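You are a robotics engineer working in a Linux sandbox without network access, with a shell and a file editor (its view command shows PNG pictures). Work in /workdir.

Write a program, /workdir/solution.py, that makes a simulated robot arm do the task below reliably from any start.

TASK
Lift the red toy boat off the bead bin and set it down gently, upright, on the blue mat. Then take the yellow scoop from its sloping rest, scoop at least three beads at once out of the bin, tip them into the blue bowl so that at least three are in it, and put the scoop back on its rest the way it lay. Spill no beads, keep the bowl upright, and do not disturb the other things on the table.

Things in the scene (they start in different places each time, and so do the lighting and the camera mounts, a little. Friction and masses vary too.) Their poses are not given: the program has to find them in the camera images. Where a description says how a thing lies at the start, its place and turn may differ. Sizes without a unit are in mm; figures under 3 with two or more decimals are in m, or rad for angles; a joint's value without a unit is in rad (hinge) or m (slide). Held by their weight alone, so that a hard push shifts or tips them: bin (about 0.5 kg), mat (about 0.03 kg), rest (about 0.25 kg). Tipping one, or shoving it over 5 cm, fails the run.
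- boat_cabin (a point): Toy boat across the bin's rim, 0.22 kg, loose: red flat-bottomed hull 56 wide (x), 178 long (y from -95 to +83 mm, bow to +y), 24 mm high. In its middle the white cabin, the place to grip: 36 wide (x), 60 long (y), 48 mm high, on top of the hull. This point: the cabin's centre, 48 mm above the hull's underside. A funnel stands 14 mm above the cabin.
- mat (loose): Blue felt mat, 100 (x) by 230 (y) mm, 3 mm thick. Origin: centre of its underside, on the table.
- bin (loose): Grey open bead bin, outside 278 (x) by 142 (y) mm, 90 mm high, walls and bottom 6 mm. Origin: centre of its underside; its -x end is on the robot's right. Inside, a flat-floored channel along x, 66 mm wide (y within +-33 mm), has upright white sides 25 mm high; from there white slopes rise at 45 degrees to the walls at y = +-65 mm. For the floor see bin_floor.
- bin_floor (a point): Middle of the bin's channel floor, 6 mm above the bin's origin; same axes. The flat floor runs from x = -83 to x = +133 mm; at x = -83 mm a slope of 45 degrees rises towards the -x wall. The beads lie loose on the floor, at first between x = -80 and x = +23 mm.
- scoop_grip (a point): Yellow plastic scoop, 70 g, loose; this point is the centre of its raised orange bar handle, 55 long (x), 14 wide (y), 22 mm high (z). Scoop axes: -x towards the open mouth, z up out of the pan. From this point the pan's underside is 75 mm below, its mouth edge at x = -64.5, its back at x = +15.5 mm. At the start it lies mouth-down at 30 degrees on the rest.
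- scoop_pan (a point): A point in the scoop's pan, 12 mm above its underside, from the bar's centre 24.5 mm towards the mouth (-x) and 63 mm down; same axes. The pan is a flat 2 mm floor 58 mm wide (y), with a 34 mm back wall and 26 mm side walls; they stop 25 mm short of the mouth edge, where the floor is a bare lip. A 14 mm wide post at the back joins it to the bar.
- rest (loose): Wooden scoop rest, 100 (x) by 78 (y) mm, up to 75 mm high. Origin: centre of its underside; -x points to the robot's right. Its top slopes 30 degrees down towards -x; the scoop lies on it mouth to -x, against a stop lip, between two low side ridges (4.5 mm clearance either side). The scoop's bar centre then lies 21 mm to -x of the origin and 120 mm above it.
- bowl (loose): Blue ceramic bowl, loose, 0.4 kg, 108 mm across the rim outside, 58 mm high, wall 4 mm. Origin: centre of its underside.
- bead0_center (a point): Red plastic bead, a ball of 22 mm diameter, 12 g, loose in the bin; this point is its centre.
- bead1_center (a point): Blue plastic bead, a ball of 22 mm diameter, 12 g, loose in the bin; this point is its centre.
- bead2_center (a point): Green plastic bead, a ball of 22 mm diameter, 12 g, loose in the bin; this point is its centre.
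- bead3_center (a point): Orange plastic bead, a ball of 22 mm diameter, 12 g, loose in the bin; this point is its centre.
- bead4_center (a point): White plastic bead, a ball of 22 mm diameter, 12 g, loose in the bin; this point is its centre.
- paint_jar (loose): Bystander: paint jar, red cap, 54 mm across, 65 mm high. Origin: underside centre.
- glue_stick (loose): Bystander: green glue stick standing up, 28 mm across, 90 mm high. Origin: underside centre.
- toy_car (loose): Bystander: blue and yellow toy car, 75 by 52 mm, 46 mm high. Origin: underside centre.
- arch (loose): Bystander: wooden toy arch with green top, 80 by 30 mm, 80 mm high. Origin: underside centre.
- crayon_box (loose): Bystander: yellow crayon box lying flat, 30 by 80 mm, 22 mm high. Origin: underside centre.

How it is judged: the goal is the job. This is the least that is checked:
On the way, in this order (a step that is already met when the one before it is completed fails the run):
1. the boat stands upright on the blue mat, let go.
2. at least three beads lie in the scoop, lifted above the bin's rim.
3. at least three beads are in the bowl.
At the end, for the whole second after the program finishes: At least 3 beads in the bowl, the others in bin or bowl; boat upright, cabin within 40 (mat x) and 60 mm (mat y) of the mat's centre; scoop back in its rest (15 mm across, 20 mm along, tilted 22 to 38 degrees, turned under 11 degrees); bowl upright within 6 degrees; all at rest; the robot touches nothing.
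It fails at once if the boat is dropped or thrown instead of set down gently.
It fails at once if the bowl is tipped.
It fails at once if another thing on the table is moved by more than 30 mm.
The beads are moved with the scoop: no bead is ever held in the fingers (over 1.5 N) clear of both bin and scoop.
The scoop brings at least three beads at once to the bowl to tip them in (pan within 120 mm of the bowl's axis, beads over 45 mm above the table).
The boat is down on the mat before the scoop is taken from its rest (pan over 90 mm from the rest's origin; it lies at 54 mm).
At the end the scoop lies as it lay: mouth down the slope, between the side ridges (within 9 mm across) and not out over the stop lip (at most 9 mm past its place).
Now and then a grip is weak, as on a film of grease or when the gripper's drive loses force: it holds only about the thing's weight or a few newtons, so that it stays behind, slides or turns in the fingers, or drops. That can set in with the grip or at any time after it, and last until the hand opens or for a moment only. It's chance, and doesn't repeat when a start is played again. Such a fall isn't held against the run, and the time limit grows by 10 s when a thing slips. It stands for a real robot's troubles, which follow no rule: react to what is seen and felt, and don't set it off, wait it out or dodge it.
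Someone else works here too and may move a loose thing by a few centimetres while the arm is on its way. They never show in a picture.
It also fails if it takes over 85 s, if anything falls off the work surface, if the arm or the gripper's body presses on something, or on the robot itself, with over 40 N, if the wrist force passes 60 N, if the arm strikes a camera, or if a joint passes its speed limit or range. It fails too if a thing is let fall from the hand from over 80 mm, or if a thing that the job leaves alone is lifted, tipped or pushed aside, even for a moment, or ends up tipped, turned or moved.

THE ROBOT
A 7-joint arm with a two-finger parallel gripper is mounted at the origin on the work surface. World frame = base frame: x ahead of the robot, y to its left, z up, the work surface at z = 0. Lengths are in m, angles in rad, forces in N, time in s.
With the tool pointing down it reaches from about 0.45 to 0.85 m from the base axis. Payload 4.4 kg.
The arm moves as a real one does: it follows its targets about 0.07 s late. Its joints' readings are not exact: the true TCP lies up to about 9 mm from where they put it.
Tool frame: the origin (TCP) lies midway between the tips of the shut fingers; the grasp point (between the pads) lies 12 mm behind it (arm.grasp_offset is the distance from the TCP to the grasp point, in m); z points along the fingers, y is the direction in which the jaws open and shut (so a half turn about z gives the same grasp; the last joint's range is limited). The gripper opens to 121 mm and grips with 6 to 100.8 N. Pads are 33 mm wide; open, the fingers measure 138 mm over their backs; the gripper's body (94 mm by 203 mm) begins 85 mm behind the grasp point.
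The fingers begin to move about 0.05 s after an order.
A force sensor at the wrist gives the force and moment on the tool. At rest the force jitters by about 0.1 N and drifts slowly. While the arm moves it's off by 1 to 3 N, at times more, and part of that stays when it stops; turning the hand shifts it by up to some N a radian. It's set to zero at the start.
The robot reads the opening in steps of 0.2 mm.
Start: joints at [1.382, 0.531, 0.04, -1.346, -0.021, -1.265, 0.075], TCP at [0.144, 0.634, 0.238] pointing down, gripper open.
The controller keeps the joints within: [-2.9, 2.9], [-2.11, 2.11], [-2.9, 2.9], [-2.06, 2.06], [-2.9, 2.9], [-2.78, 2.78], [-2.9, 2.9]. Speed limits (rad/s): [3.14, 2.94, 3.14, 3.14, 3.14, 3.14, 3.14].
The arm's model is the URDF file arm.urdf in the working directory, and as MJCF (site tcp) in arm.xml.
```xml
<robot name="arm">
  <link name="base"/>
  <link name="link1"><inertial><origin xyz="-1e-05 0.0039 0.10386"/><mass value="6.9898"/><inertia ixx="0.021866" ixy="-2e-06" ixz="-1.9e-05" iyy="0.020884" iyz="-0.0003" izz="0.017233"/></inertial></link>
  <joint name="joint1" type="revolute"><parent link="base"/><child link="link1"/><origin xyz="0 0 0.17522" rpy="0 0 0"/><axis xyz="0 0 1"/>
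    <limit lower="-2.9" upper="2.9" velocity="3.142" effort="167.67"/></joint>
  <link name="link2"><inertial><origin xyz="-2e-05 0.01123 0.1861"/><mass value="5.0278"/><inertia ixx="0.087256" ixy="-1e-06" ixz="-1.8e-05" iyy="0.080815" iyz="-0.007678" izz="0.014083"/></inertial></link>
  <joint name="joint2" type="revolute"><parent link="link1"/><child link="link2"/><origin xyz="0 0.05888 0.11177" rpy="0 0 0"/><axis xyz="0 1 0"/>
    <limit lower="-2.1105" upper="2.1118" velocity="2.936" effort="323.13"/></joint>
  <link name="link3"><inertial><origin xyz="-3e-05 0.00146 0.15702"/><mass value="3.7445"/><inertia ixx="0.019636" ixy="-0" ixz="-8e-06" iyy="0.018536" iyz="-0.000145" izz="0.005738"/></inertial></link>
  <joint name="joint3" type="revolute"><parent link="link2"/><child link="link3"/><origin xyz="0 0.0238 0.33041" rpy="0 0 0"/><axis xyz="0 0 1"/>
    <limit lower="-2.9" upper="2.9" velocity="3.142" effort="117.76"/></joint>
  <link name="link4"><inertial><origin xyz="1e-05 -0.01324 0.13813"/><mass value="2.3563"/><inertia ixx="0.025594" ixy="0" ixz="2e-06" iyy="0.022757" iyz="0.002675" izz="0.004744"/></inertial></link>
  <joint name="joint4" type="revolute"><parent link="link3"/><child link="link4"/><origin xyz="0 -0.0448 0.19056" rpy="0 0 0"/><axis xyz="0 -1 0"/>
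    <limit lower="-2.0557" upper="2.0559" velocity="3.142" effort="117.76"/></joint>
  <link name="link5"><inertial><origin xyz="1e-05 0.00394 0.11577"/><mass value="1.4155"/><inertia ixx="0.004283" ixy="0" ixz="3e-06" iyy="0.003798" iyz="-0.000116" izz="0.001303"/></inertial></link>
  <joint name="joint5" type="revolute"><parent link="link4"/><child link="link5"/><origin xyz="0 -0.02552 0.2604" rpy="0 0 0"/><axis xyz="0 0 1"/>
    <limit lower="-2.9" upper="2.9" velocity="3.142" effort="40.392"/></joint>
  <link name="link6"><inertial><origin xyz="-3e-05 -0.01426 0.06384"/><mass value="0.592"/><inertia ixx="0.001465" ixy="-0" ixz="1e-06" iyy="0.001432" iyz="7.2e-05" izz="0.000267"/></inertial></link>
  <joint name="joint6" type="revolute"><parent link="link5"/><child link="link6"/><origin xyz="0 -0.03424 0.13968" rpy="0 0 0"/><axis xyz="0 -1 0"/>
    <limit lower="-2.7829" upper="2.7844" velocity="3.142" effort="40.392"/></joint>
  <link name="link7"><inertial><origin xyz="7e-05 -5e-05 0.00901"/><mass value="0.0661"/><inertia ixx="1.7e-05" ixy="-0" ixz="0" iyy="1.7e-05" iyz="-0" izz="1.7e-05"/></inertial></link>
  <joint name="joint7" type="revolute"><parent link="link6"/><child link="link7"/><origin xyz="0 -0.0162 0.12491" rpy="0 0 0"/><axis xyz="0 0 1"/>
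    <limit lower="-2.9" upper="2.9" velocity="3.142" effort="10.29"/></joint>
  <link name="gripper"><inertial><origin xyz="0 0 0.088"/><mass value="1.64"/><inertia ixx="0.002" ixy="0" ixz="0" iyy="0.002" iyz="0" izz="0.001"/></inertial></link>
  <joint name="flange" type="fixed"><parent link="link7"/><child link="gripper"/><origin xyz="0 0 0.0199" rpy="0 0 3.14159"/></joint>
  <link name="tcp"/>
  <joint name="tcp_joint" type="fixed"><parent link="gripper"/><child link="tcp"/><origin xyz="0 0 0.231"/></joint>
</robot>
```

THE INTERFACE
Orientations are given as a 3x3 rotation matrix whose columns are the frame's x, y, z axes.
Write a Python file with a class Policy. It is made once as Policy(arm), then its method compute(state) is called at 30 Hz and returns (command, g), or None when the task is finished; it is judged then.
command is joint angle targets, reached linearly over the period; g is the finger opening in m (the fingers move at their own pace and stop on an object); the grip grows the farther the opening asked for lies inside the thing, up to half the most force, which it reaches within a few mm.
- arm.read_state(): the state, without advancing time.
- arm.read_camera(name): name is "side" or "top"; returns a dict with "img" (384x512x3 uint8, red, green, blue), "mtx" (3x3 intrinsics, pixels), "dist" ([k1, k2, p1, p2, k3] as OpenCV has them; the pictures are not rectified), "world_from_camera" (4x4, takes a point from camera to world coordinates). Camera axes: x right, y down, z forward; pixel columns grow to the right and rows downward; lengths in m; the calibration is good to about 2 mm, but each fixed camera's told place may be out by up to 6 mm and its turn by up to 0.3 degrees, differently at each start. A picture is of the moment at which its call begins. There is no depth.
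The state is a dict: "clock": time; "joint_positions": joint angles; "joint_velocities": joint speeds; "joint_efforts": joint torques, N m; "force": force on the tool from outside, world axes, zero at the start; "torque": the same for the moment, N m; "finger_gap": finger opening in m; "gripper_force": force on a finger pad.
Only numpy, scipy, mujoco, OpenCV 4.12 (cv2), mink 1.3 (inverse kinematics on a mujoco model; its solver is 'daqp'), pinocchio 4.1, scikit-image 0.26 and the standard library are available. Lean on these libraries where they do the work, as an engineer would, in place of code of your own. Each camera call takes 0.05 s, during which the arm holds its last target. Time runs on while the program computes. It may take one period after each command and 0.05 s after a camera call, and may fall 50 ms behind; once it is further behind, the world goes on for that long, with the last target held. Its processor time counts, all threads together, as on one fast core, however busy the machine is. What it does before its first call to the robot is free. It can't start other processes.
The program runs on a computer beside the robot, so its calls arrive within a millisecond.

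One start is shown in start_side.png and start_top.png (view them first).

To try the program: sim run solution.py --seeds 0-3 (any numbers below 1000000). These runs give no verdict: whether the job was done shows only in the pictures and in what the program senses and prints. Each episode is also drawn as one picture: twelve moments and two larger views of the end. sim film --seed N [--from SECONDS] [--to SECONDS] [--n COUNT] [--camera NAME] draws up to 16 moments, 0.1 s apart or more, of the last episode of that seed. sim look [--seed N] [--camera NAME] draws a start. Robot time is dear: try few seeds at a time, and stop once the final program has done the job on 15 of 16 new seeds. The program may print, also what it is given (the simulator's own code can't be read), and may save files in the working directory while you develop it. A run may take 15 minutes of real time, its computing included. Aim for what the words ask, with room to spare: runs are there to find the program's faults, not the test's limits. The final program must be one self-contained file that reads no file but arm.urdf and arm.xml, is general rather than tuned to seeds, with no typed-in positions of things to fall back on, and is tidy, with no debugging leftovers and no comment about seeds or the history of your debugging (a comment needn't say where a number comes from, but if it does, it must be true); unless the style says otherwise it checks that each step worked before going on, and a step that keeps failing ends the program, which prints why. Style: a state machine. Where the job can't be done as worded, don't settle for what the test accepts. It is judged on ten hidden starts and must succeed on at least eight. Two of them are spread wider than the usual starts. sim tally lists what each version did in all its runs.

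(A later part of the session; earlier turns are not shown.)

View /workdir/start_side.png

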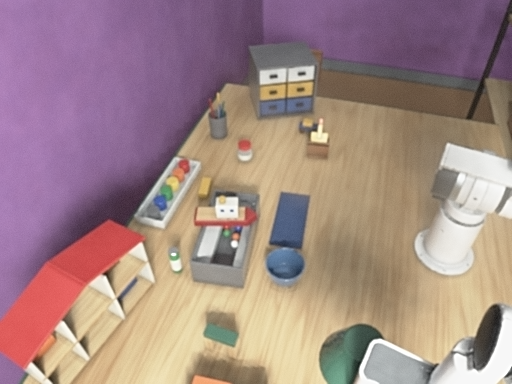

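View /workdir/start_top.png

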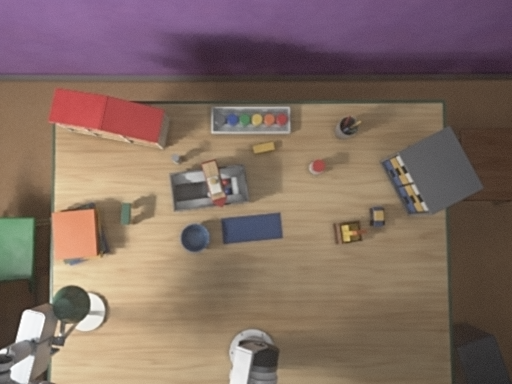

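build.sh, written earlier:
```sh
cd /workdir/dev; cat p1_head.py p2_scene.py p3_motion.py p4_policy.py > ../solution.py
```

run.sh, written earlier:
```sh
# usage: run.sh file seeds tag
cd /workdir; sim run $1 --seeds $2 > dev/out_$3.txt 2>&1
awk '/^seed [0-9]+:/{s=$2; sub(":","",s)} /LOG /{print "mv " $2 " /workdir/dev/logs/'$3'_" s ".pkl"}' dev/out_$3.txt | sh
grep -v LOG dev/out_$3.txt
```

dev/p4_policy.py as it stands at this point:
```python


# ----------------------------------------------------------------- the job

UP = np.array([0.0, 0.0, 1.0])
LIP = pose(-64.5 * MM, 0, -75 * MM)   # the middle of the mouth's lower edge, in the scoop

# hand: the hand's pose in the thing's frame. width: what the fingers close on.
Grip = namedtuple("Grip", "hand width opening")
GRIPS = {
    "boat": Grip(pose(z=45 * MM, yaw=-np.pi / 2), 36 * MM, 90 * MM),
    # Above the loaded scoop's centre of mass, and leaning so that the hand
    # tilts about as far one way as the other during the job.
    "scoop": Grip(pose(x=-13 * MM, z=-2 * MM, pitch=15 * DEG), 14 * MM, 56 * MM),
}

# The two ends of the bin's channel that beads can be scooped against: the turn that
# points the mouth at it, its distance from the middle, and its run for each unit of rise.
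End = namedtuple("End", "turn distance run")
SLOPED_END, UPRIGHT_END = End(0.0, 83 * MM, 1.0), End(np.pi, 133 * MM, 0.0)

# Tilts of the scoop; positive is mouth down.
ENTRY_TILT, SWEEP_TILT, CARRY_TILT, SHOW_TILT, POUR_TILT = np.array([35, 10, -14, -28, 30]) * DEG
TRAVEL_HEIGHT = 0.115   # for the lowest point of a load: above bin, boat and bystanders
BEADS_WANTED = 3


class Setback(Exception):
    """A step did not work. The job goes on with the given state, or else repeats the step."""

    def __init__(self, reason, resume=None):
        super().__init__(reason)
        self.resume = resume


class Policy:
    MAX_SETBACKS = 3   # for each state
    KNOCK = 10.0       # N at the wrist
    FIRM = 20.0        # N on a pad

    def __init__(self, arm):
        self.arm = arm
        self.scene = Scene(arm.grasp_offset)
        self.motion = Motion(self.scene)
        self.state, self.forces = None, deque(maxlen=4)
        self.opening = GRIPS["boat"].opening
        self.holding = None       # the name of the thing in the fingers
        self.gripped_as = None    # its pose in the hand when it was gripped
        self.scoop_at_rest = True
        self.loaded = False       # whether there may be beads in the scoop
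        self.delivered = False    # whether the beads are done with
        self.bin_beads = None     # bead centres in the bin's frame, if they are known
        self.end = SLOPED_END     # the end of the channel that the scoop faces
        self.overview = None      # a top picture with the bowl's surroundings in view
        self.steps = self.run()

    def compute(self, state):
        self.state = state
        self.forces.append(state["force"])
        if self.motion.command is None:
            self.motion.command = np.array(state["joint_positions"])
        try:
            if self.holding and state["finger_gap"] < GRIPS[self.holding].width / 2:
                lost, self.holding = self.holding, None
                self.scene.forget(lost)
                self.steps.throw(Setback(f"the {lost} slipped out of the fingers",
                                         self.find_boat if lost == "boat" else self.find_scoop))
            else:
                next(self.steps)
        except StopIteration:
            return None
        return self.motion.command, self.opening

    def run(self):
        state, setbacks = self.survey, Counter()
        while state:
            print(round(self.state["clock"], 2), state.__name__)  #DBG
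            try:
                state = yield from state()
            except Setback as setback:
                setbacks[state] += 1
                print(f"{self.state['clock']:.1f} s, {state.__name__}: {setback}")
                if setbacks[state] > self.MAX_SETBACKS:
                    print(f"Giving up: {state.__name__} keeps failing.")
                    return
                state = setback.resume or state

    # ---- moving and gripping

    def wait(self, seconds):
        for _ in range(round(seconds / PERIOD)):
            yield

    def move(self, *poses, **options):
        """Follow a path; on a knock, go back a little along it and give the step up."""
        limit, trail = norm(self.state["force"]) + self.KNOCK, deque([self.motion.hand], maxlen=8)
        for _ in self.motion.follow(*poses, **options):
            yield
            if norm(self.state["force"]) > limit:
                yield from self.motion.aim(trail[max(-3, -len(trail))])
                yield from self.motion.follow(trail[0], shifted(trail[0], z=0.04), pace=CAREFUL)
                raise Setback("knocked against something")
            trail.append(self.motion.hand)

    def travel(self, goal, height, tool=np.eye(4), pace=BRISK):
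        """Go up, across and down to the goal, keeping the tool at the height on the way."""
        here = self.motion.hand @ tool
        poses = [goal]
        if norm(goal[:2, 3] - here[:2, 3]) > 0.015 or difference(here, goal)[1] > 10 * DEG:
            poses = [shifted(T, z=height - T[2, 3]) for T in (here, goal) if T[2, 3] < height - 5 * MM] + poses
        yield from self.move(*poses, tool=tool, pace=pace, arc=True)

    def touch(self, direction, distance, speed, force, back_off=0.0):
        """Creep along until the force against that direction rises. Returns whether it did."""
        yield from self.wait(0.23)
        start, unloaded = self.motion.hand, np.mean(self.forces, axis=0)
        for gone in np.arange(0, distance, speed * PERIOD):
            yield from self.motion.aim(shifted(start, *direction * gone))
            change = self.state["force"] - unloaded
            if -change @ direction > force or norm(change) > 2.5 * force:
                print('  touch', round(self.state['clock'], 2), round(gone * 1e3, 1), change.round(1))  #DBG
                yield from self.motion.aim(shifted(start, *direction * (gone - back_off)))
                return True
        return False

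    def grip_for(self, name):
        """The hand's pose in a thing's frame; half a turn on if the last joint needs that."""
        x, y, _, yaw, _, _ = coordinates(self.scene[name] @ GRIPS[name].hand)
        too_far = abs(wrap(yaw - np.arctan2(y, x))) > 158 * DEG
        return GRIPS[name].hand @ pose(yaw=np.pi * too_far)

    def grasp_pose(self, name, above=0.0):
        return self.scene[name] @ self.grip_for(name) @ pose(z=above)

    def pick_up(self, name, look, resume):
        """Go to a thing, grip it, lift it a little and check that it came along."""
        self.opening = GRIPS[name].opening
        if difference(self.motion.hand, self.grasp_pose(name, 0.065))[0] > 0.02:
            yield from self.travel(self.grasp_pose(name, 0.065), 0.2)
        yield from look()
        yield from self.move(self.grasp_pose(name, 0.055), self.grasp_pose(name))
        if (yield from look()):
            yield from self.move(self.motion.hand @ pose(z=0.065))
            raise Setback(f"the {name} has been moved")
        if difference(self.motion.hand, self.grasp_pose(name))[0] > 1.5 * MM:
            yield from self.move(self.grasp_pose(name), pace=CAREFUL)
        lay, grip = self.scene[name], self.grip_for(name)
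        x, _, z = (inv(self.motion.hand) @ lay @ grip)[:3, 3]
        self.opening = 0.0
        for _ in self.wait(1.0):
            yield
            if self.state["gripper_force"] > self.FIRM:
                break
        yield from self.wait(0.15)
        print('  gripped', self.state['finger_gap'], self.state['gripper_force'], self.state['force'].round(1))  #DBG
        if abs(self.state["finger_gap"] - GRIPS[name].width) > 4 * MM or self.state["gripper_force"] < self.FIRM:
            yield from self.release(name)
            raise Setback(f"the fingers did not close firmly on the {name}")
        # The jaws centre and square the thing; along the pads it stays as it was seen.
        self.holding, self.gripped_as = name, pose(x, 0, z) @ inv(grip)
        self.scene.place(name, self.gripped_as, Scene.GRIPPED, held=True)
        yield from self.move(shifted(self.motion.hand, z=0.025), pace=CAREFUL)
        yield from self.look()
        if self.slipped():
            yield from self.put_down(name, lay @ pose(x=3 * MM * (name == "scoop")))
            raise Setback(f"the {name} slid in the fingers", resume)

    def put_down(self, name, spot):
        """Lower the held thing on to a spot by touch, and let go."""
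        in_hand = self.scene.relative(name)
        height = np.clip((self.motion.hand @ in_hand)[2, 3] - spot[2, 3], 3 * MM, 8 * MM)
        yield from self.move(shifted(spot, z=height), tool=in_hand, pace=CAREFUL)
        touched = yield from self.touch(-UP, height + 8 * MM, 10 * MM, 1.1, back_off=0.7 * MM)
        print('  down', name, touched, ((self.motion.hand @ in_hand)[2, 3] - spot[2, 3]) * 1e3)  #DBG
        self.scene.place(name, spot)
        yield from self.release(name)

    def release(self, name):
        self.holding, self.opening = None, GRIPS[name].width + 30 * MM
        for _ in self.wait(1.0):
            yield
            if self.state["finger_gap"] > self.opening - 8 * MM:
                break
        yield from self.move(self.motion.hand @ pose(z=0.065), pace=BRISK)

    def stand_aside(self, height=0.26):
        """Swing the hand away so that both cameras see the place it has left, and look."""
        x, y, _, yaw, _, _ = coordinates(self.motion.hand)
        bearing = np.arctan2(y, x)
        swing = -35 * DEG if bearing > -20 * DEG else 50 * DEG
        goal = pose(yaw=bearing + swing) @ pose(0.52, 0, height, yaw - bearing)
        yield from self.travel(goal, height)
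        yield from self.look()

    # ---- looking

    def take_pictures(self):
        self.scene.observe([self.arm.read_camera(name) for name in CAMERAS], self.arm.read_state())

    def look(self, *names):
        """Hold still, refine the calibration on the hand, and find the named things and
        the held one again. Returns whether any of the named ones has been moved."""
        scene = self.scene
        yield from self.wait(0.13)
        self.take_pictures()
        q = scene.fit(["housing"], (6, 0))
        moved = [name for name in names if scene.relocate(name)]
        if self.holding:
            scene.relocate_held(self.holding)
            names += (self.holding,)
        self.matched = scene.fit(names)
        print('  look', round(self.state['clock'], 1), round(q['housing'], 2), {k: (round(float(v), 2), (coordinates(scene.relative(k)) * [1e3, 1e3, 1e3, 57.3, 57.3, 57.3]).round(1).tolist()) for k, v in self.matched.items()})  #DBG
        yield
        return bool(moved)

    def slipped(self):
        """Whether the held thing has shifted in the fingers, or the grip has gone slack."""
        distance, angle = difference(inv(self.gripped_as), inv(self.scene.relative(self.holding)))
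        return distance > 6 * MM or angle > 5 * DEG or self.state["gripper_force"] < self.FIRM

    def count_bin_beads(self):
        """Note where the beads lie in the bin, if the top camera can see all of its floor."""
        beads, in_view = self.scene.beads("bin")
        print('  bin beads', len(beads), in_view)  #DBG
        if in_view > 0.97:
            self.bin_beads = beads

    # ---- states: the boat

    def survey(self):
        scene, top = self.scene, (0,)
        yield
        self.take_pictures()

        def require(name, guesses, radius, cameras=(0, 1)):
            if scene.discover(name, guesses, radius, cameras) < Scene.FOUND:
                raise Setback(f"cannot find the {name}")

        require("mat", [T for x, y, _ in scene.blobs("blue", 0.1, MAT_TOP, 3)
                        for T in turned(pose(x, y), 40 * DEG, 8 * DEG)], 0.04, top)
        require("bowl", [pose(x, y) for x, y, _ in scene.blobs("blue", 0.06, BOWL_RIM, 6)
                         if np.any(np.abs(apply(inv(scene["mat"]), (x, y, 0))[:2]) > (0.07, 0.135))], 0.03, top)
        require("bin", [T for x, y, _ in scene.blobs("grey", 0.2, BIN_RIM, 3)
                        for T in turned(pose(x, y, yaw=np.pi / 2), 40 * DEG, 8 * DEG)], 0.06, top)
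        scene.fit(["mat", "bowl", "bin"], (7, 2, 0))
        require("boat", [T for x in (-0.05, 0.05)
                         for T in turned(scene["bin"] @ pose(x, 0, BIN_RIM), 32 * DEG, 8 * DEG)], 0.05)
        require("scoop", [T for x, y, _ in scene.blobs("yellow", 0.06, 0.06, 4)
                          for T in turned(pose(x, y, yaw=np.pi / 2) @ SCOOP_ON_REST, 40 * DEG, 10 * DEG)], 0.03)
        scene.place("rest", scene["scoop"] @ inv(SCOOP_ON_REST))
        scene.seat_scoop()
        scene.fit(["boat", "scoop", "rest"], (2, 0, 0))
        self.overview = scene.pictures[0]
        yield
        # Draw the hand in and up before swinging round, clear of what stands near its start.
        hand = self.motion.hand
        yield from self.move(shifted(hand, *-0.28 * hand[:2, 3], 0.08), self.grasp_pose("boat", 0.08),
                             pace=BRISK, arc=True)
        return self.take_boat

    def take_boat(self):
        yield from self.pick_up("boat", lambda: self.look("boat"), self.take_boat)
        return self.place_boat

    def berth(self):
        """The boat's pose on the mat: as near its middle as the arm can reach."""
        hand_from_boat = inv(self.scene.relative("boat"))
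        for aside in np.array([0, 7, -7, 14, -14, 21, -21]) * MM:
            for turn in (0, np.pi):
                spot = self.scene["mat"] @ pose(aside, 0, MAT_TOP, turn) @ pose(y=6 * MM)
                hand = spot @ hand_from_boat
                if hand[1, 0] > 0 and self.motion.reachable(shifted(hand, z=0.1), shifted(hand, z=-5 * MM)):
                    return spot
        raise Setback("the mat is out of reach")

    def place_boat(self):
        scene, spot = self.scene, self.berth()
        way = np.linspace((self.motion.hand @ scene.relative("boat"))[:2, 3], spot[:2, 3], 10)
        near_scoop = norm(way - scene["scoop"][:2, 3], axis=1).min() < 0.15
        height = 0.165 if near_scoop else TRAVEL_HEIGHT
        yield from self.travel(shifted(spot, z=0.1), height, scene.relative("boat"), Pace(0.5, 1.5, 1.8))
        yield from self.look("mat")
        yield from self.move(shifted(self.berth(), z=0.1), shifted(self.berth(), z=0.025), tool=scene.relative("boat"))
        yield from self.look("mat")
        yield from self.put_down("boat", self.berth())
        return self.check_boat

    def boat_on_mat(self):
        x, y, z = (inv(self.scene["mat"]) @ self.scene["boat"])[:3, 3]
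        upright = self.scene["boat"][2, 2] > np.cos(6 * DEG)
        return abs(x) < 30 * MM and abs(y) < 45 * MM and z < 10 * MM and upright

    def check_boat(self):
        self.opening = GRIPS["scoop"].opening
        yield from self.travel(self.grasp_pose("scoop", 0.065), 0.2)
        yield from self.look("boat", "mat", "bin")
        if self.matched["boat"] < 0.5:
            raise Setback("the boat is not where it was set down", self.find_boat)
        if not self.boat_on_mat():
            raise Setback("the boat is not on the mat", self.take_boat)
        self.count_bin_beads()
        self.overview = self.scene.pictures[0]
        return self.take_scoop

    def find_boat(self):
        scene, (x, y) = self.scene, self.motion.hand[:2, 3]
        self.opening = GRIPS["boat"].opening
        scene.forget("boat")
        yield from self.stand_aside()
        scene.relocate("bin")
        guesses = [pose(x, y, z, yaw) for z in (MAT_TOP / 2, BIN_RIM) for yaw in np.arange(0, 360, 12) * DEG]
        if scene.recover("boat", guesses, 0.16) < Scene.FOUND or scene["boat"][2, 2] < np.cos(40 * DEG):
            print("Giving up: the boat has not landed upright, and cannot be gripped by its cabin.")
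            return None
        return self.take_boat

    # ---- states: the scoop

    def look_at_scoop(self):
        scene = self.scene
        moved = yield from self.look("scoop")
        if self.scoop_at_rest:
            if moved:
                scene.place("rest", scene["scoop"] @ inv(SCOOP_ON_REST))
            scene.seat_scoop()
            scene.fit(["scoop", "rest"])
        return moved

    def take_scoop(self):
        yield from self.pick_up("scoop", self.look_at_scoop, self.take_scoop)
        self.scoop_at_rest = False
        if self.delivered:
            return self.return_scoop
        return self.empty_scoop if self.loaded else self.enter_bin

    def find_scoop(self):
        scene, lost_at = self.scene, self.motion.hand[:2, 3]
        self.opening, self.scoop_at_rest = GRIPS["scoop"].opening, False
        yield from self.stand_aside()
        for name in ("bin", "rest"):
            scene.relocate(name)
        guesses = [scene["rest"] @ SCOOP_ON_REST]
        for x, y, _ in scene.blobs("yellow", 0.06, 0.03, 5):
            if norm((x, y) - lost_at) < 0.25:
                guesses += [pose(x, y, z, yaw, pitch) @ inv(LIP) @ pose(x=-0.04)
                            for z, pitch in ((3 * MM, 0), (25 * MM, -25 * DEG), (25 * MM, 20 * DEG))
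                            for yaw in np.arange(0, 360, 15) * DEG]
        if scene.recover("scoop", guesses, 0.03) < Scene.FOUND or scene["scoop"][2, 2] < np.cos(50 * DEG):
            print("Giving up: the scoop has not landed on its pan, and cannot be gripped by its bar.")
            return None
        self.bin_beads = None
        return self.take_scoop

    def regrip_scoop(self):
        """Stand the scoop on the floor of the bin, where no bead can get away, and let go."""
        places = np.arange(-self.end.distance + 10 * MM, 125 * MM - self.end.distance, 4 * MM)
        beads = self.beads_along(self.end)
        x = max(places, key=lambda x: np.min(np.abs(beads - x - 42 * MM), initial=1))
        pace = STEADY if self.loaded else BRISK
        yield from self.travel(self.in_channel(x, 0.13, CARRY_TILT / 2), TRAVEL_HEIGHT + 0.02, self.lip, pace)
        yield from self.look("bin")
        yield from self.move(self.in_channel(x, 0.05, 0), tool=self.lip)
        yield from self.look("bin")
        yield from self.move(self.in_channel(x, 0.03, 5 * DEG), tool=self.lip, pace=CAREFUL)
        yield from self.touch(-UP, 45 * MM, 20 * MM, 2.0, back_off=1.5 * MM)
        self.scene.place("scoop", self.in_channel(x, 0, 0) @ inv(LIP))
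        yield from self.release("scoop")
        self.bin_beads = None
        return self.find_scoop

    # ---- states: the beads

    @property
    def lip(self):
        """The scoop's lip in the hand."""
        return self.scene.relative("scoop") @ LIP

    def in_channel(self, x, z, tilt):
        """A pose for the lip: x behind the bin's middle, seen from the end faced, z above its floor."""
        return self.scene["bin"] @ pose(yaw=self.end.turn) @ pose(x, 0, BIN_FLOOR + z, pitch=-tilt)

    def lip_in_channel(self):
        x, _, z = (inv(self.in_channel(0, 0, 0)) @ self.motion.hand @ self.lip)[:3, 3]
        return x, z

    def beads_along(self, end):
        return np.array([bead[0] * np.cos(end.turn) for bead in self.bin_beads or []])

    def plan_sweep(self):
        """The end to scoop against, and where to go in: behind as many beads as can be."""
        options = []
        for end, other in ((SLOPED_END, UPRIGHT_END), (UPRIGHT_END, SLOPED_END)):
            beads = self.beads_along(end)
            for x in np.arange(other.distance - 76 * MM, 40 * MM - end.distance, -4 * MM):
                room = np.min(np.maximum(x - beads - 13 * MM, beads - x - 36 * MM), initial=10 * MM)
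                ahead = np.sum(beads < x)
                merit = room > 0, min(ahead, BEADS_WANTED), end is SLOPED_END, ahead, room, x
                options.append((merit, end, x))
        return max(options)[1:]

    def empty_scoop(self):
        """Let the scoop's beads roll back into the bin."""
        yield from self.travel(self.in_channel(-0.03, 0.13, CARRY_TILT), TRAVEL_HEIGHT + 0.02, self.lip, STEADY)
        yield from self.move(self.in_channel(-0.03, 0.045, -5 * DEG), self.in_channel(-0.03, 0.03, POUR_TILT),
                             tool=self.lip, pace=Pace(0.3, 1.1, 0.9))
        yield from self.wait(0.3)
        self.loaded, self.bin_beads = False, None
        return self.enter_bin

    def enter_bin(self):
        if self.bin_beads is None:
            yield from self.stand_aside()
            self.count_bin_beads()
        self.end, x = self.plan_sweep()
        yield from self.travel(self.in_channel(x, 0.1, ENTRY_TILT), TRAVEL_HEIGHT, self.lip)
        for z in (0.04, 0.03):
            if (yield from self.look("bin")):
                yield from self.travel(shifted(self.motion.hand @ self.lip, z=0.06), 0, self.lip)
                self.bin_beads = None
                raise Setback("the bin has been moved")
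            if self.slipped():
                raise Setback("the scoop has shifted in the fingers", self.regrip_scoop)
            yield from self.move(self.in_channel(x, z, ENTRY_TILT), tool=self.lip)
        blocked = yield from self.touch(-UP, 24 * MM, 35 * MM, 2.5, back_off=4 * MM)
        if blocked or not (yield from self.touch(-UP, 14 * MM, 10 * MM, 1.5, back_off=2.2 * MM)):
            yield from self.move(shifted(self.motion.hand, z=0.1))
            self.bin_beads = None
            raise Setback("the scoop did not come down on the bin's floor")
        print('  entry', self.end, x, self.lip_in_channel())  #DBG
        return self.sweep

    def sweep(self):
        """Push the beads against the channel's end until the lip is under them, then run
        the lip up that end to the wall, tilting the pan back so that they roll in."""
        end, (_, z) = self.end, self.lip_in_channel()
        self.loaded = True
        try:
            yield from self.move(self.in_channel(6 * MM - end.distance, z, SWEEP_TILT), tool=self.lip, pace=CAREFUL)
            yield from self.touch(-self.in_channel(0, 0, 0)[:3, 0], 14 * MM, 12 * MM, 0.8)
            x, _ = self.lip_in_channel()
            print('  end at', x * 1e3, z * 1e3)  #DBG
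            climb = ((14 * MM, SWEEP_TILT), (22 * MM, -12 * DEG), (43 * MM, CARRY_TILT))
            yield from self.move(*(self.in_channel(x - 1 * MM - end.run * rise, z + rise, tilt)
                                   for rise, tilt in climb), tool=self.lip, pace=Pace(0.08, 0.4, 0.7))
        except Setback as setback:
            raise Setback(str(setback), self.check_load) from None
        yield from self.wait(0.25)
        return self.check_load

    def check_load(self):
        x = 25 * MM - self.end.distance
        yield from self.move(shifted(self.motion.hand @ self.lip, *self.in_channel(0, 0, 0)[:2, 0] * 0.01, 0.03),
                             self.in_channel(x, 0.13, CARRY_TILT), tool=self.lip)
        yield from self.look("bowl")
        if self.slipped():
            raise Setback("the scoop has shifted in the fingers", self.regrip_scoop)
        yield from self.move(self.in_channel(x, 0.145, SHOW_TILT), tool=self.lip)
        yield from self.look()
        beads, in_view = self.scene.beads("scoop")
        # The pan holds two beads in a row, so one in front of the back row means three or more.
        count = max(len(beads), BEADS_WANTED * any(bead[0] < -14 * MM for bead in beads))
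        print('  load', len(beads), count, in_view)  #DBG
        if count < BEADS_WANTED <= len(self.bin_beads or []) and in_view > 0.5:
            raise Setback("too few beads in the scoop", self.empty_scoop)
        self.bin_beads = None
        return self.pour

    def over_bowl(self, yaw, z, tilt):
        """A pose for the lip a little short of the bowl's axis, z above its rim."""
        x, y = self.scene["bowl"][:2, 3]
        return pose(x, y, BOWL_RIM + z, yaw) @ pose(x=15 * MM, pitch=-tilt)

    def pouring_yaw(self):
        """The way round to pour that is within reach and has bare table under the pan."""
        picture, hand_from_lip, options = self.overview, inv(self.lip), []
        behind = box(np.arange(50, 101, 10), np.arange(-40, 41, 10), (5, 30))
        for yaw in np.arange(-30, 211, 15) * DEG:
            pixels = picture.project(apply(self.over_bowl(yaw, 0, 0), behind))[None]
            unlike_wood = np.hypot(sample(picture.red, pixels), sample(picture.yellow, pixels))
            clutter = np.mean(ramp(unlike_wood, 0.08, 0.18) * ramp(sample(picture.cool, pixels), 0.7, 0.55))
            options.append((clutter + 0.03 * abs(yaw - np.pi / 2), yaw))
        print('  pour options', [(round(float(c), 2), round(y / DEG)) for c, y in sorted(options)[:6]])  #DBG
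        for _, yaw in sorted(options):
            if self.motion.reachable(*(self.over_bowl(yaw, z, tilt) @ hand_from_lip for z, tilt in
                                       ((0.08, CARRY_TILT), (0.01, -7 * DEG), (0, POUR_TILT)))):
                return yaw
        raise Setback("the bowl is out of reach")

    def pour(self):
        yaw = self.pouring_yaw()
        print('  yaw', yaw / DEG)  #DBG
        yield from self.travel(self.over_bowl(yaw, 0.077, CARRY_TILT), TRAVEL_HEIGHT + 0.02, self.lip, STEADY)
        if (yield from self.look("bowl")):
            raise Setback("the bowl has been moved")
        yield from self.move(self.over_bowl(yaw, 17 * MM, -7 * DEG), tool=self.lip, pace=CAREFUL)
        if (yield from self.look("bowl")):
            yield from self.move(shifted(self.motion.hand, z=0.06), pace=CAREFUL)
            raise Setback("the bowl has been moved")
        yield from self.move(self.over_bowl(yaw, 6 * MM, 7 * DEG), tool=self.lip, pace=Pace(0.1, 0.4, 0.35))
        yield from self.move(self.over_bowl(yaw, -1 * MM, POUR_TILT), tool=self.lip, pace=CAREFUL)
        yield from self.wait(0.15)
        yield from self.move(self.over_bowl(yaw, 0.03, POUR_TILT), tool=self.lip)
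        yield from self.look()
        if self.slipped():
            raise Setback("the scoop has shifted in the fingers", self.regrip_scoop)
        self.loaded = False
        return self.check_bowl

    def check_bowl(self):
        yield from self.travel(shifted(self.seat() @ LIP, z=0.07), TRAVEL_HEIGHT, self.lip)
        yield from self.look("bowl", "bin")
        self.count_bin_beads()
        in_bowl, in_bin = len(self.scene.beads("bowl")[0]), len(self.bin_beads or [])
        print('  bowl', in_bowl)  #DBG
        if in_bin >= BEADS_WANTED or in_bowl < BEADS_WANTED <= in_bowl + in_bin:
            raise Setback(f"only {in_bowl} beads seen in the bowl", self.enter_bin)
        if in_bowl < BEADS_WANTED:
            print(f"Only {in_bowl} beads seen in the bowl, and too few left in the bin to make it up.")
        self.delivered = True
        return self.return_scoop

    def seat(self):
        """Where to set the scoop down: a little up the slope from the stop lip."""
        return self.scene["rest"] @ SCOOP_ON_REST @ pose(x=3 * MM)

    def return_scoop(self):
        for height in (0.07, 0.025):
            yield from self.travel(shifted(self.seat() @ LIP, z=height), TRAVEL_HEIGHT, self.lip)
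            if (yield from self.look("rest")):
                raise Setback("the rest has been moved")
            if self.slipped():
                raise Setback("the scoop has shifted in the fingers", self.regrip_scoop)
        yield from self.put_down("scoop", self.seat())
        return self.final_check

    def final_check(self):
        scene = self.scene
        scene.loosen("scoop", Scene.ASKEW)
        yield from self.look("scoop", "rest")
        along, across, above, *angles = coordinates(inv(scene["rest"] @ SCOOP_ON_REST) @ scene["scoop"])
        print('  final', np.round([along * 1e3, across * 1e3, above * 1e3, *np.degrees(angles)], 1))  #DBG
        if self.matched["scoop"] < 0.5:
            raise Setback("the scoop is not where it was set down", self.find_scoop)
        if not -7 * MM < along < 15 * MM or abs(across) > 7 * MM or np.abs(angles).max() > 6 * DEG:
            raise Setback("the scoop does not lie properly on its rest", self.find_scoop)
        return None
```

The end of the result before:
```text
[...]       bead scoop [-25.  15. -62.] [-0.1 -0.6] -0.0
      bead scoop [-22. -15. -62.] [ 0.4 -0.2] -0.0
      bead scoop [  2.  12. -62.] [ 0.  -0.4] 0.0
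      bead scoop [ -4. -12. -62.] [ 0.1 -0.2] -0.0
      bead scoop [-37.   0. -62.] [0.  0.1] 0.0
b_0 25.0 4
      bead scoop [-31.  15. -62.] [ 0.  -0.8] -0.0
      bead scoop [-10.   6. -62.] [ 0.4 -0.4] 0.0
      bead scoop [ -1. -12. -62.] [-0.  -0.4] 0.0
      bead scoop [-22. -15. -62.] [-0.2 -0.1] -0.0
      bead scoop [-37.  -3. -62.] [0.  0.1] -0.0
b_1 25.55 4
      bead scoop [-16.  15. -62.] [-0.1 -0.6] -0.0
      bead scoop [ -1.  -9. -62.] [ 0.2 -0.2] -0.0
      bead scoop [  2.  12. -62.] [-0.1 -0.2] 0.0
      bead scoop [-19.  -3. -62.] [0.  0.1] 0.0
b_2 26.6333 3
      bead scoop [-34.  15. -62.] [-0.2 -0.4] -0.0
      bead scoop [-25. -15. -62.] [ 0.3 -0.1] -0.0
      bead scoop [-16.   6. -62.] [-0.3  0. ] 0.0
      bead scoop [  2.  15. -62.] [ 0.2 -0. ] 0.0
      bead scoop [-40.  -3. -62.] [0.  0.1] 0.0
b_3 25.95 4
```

```bash
cd /workdir/dev; python - <<'E'
s=open('p4_policy.py').read()
a=s.index('        picture, hand_from_lip, options'); b=s.index("        print('  pour options'")
s=s[:a]+'''        scene, picture, hand_from_lip, options = self.scene, self.overview, inv(self.lip), []
        behind = box(np.arange(50, 101, 10), np.arange(-40, 41, 10), (5, 30))
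        for yaw in np.arange(-30, 211, 15) * DEG:
            points = apply(self.over_bowl(yaw, 0, 0), behind)
            pixels = picture.project(points)[None]
            clutter = ramp(np.hypot(sample(picture.red, pixels), sample(picture.yellow, pixels)), 0.08, 0.18)[0]
            # Bowl and mat are blue but not in the way, nor is the boat, except for its cabin.
            clutter *= ramp(sample(picture.cool, pixels)[0], 0.7, 0.55)
            on_mat = np.all(np.abs(apply(inv(scene["mat"]), points)[:, :2]) < (0.065, 0.13), axis=1)
            clutter[on_mat] = norm(points[on_mat, :2] - scene["boat"][:2, 3], axis=1) < 0.05
            hands = Motion.waypoints([self.motion.hand, self.over_bowl(yaw, 0, 0) @ hand_from_lip], arc=False)
            options.append((clutter.mean() + 0.025 * abs(hands[1, 3] - hands[0, 3]), yaw))
'''+s[b:]
open('p4_policy.py','w').write(s)
E
sh build.sh; for i in 2 9 11; do python dry.py $i | grep 'DRY\|yaw\| s, \|options' | tr '\n' ' '; echo; done; sh run.sh dev/rec.py 4-7 c | grep -v 'bead \|reloc.*False\|  look' 
```

```text
  pour options [(0.03, 30), (0.03, 15), (0.04, 0), (0.09, 150), (0.1, 210), (0.11, 195)]   yaw 29.999999999999996 DRY 37.2 ikerr 0.0 [-0.37  0.16 -0.06 -2.03 -0.62 -1.87 -1.74] [ 1.41  1.05  0.04 -0.64  0.43 -0.61  0.41] [1.45 0.98 0.23 0.92 0.71 0.84 1.77] 
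  pour options [(0.0, 90), (0.0, 105), (0.01, 120), (0.01, 75), (0.02, 135), (0.05, -15)]   yaw 90.0 DRY 36.7 ikerr 0.0 [-0.62  0.16 -0.22 -2.03 -0.83 -1.3  -2.31] [ 1.41  0.7   0.04 -1.35  0.38 -0.6   0.08] [1.55 0.98 1.1  0.92 1.03 0.85 1.9 ] 
  pour options [(0.02, 120), (0.02, 135), (0.03, 105), (0.03, 15), (0.03, 150), (0.04, 0)]   yaw 119.99999999999999 DRY 38.7 ikerr 0.0 [-0.65  0.17 -0.2  -2.03 -0.57 -1.63 -2.37] [ 1.41  0.93  0.04 -0.79  0.43 -0.6   0.49] [1.48 0.98 0.91 1.72 0.9  1.15 1.69] 
seed 4: ran (43.18 s, 3.85 s of it while the program computed)
  peaks (forces smoothed over 0.04 s; joint_speed as a share of its limit): {'wrist_N': 10.82, 'joint_speed': 0.56}
  printed:
    0.0 survey
    2.93 take_boat
      gripped 0.035816 50.37481606006622 [ 0.4  0.1 -0.4]
    6.0 place_boat
      touch 11.05 7.3 [-1.4  2.6  8.7]
      down boat True 1.3684617379682187
    11.75 check_boat
      bin beads 5 1.0
    13.61 take_scoop
      gripped 0.013794 50.362942814826965 [ 0.   0.1 -0.8]
    16.45 enter_bin
      touch 21.48 7.3 [-0.6  0.2  5.4]
      entry End(turn=0.0, distance=0.083, run=1.0) 0.05700000000000001 (np.float64(0.057063688640813036), np.float64(0.0015335560553884492))
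    21.52 sweep
      touch 24.22 8.8 [0.2 1.2 0.4]
      end at -85.79999988958814 1.5335560553884493
    26.32 check_load
      load 4 4 0.9043062200956937
    28.82 pour
      pour options [(0.0, 90), (0.0, 75), (0.01, 105), (0.01, 60), (0.02, 120), (0.02, 45)]
      yaw 90.0
    35.44 check_bowl
      bin beads 1 1.0
      bowl 4
    37.52 return_scoop
      touch 40.78 10.3 [-0.9 -1.5  4.2]
      down scoop True -1.6333331869614192
    41.48 final_check
      final [-1.8  0.7  0.1  1.4 -1.1 -0.9]
seed 5: ran (42.69 s, 3.86 s of it while the program computed)
  peaks (forces smoothed over 0.04 s; joint_speed as a share of its limit): {'wrist_N': 16.07, 'joint_speed': 0.67}
  printed:
    0.0 survey
    2.64 take_boat
      gripped 0.035816 50.22888243198395 [ 0.4 -0.4 -0.6]
    5.55 place_boat
      touch 10.37 5.7 [-1.7  2.3  9.6]
      down boat True 3.0354016504525068
    11.07 check_boat
      bin beads 5 1.0
    12.76 take_scoop
      gripped 0.013794 50.33841669559479 [-0.1 -0.1 -0.4]
    15.59 enter_bin
      touch 20.52 6.7 [ 0.1 -0.2  3.1]
      entry End(turn=0.0, distance=0.083, run=1.0) 0.01299999999999997 (np.float64(0.012987101189615878), np.float64(0.002200008196192496))
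    20.56 sweep
      touch 22.62 8.0 [-0.3  1.   0.6]
      end at -84.99999920451019 2.200008196192496
    24.73 check_load
      load 4 4 0.9808612440191388
    27.2 pour
      pour options [(0.02, 120), (0.02, 135), (0.02, 105), (0.02, 90), (0.03, 30), (0.03, 45)]
      yaw 119.99999999999999
    34.67 check_bowl
      bin beads 1 1.0
      bowl 4
    37.23 return_scoop
      touch 40.31 8.7 [ 0.3 -1.5  3.4]
      down scoop True 0.033333339043359334
    41.01 final_check
      final [ 4.5  2.2  2.9  4.5  0.3 -1.3]
seed 6: ran (41.5 s, 3.83 s of it while the program computed)
  peaks (forces smoothed over 0.04 s; joint_speed as a share of its limit): {'wrist_N': 19.21, 'joint_speed': 0.62}
  printed:
    0.0 survey
    2.64 take_boat
      gripped 0.035816 50.25597810745239 [-0.  -0.4 -1.6]
    5.56 place_boat
      touch 10.57 8.0 [-3.4  3.6 24.4]
      down boat True 0.7037538745987368
    11.28 check_boat
      bin beads 5 1.0
    12.96 take_scoop
      gripped 0.013794 50.39012610912323 [-0.4  0.7  0.3]
    15.79 enter_bin
      touch 20.67 7.7 [-0.4 -0.2  1.6]
      entry End(turn=0.0, distance=0.083, run=1.0) 0.05700000000000001 (np.float64(0.05687390654745978), np.float64(0.0012002831575627232))
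    20.7 sweep
      touch 23.4 8.8 [-0.2  1.6  0.8]
      end at -85.79999972803827 1.200283157562723
    25.5 check_load
      load 3 3 0.9617224880382775
    27.96 pour
      pour options [(0.0, 90), (0.01, 75), (0.01, 105), (0.01, 60), (0.01, 120), (0.02, 45)]
      yaw 90.0
    34.17 check_bowl
      bin beads 1 1.0
      bowl 4
    36.07 return_scoop
      touch 39.1 8.0 [-1.8 -2.1  7.9]
      down scoop True 0.7000001038748455
    39.8 final_check
      final [ 1.8  0.9  2.6 -0.6 -0.8 -0.7]
seed 7: ran (69.53 s, 6.46 s of it while the program computed)
  peaks (forces smoothed over 0.04 s; joint_speed as a share of its limit): {'wrist_N': 8.95, 'joint_speed': 0.56}
  printed:
    0.0 survey
    2.52 take_boat
      gripped 0.035816 50.38922667503357 [-0.3 -0.3 -1. ]
    5.43 place_boat
      touch 10.02 6.0 [-0.3  2.5  6.5]
      down boat True 2.7038309118955257
    10.72 check_boat
      bin beads 5 1.0
    12.68 take_scoop
      gripped 0.013794 50.32740533351898 [-0.6  0.6  0.4]
    15.53 enter_bin
      touch 20.93 9.0 [-1.  -0.6  6.2]
      entry End(turn=0.0, distance=0.083, run=1.0) 0.05700000000000001 (np.float64(0.056919746024151216), np.float64(-0.00013312352006573935))
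    20.96 sweep
      touch 23.19 3.2 [-0.   0.9  2.3]
      end at -80.19999972253817 -0.13312352006573935
    25.29 check_load
      load 2 2 0.9760765550239234
    27.8 s, check_load: too few beads in the scoop
    27.77 empty_scoop
    30.43 enter_bin
      bin beads 5 1.0
      touch 37.25 8.3 [-0.4 -0.1  2.5]
      entry End(turn=0.0, distance=0.083, run=1.0) 0.05700000000000001 (np.float64(0.056907408229726834), np.float64(0.0005335354499348827))
    37.28 sweep
      touch 39.52 3.2 [0.  0.9 2.1]
      end at -80.19999973673947 0.5335354499348827
    41.62 check_load
        reloc bowl 0.73 0.79 [0.007 0.07 ] True
      load 4 4 0.9521531100478469
    44.03 pour
      pour options [(0.0, 90), (0.0, 75), (0.01, 60), (0.01, 105), (0.02, 45), (0.02, 30)]
      yaw 90.0
    50.84 check_bowl
      bin beads 1 1.0
      bowl 5
    53.37 return_scoop
      touch 56.44 8.7 [-0.6 -0.3  3. ]
      down scoop True 0.03333335655254788
    57.14 final_check
        reloc rest 0.13 0.25 [0.02  0.279] True
      final [ 1.6 11.8 -7.  -8.4 -1.5 -6.3]
    57.5 s, final_check: the scoop does not lie properly on its rest
    57.54 find_scoop
        recover scoop 4.979263687133789 [ 576.6 -269.2  129.9   97.2  -26.    -5. ]
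    59.31 take_scoop
      gripped 0.013794 50.202221274375916 [-1.5 -0.2  1.2]
    64.17 return_scoop
      touch 67.14 5.7 [-0.1  0.8  1.1]
      down scoop True 3.033333333838581
    67.84 final_check
      final [ 0.6  0.  -1.5  1.3 -0.7 -0.4]
seed 4 drawn, picture: /workdir/pics/film_22_4.png
seed 5 drawn, picture: /workdir/pics/film_22_5.png
seed 6 drawn, picture: /workdir/pics/film_22_6.png
seed 7 drawn, picture: /workdir/pics/film_22_7.png
4 run
```

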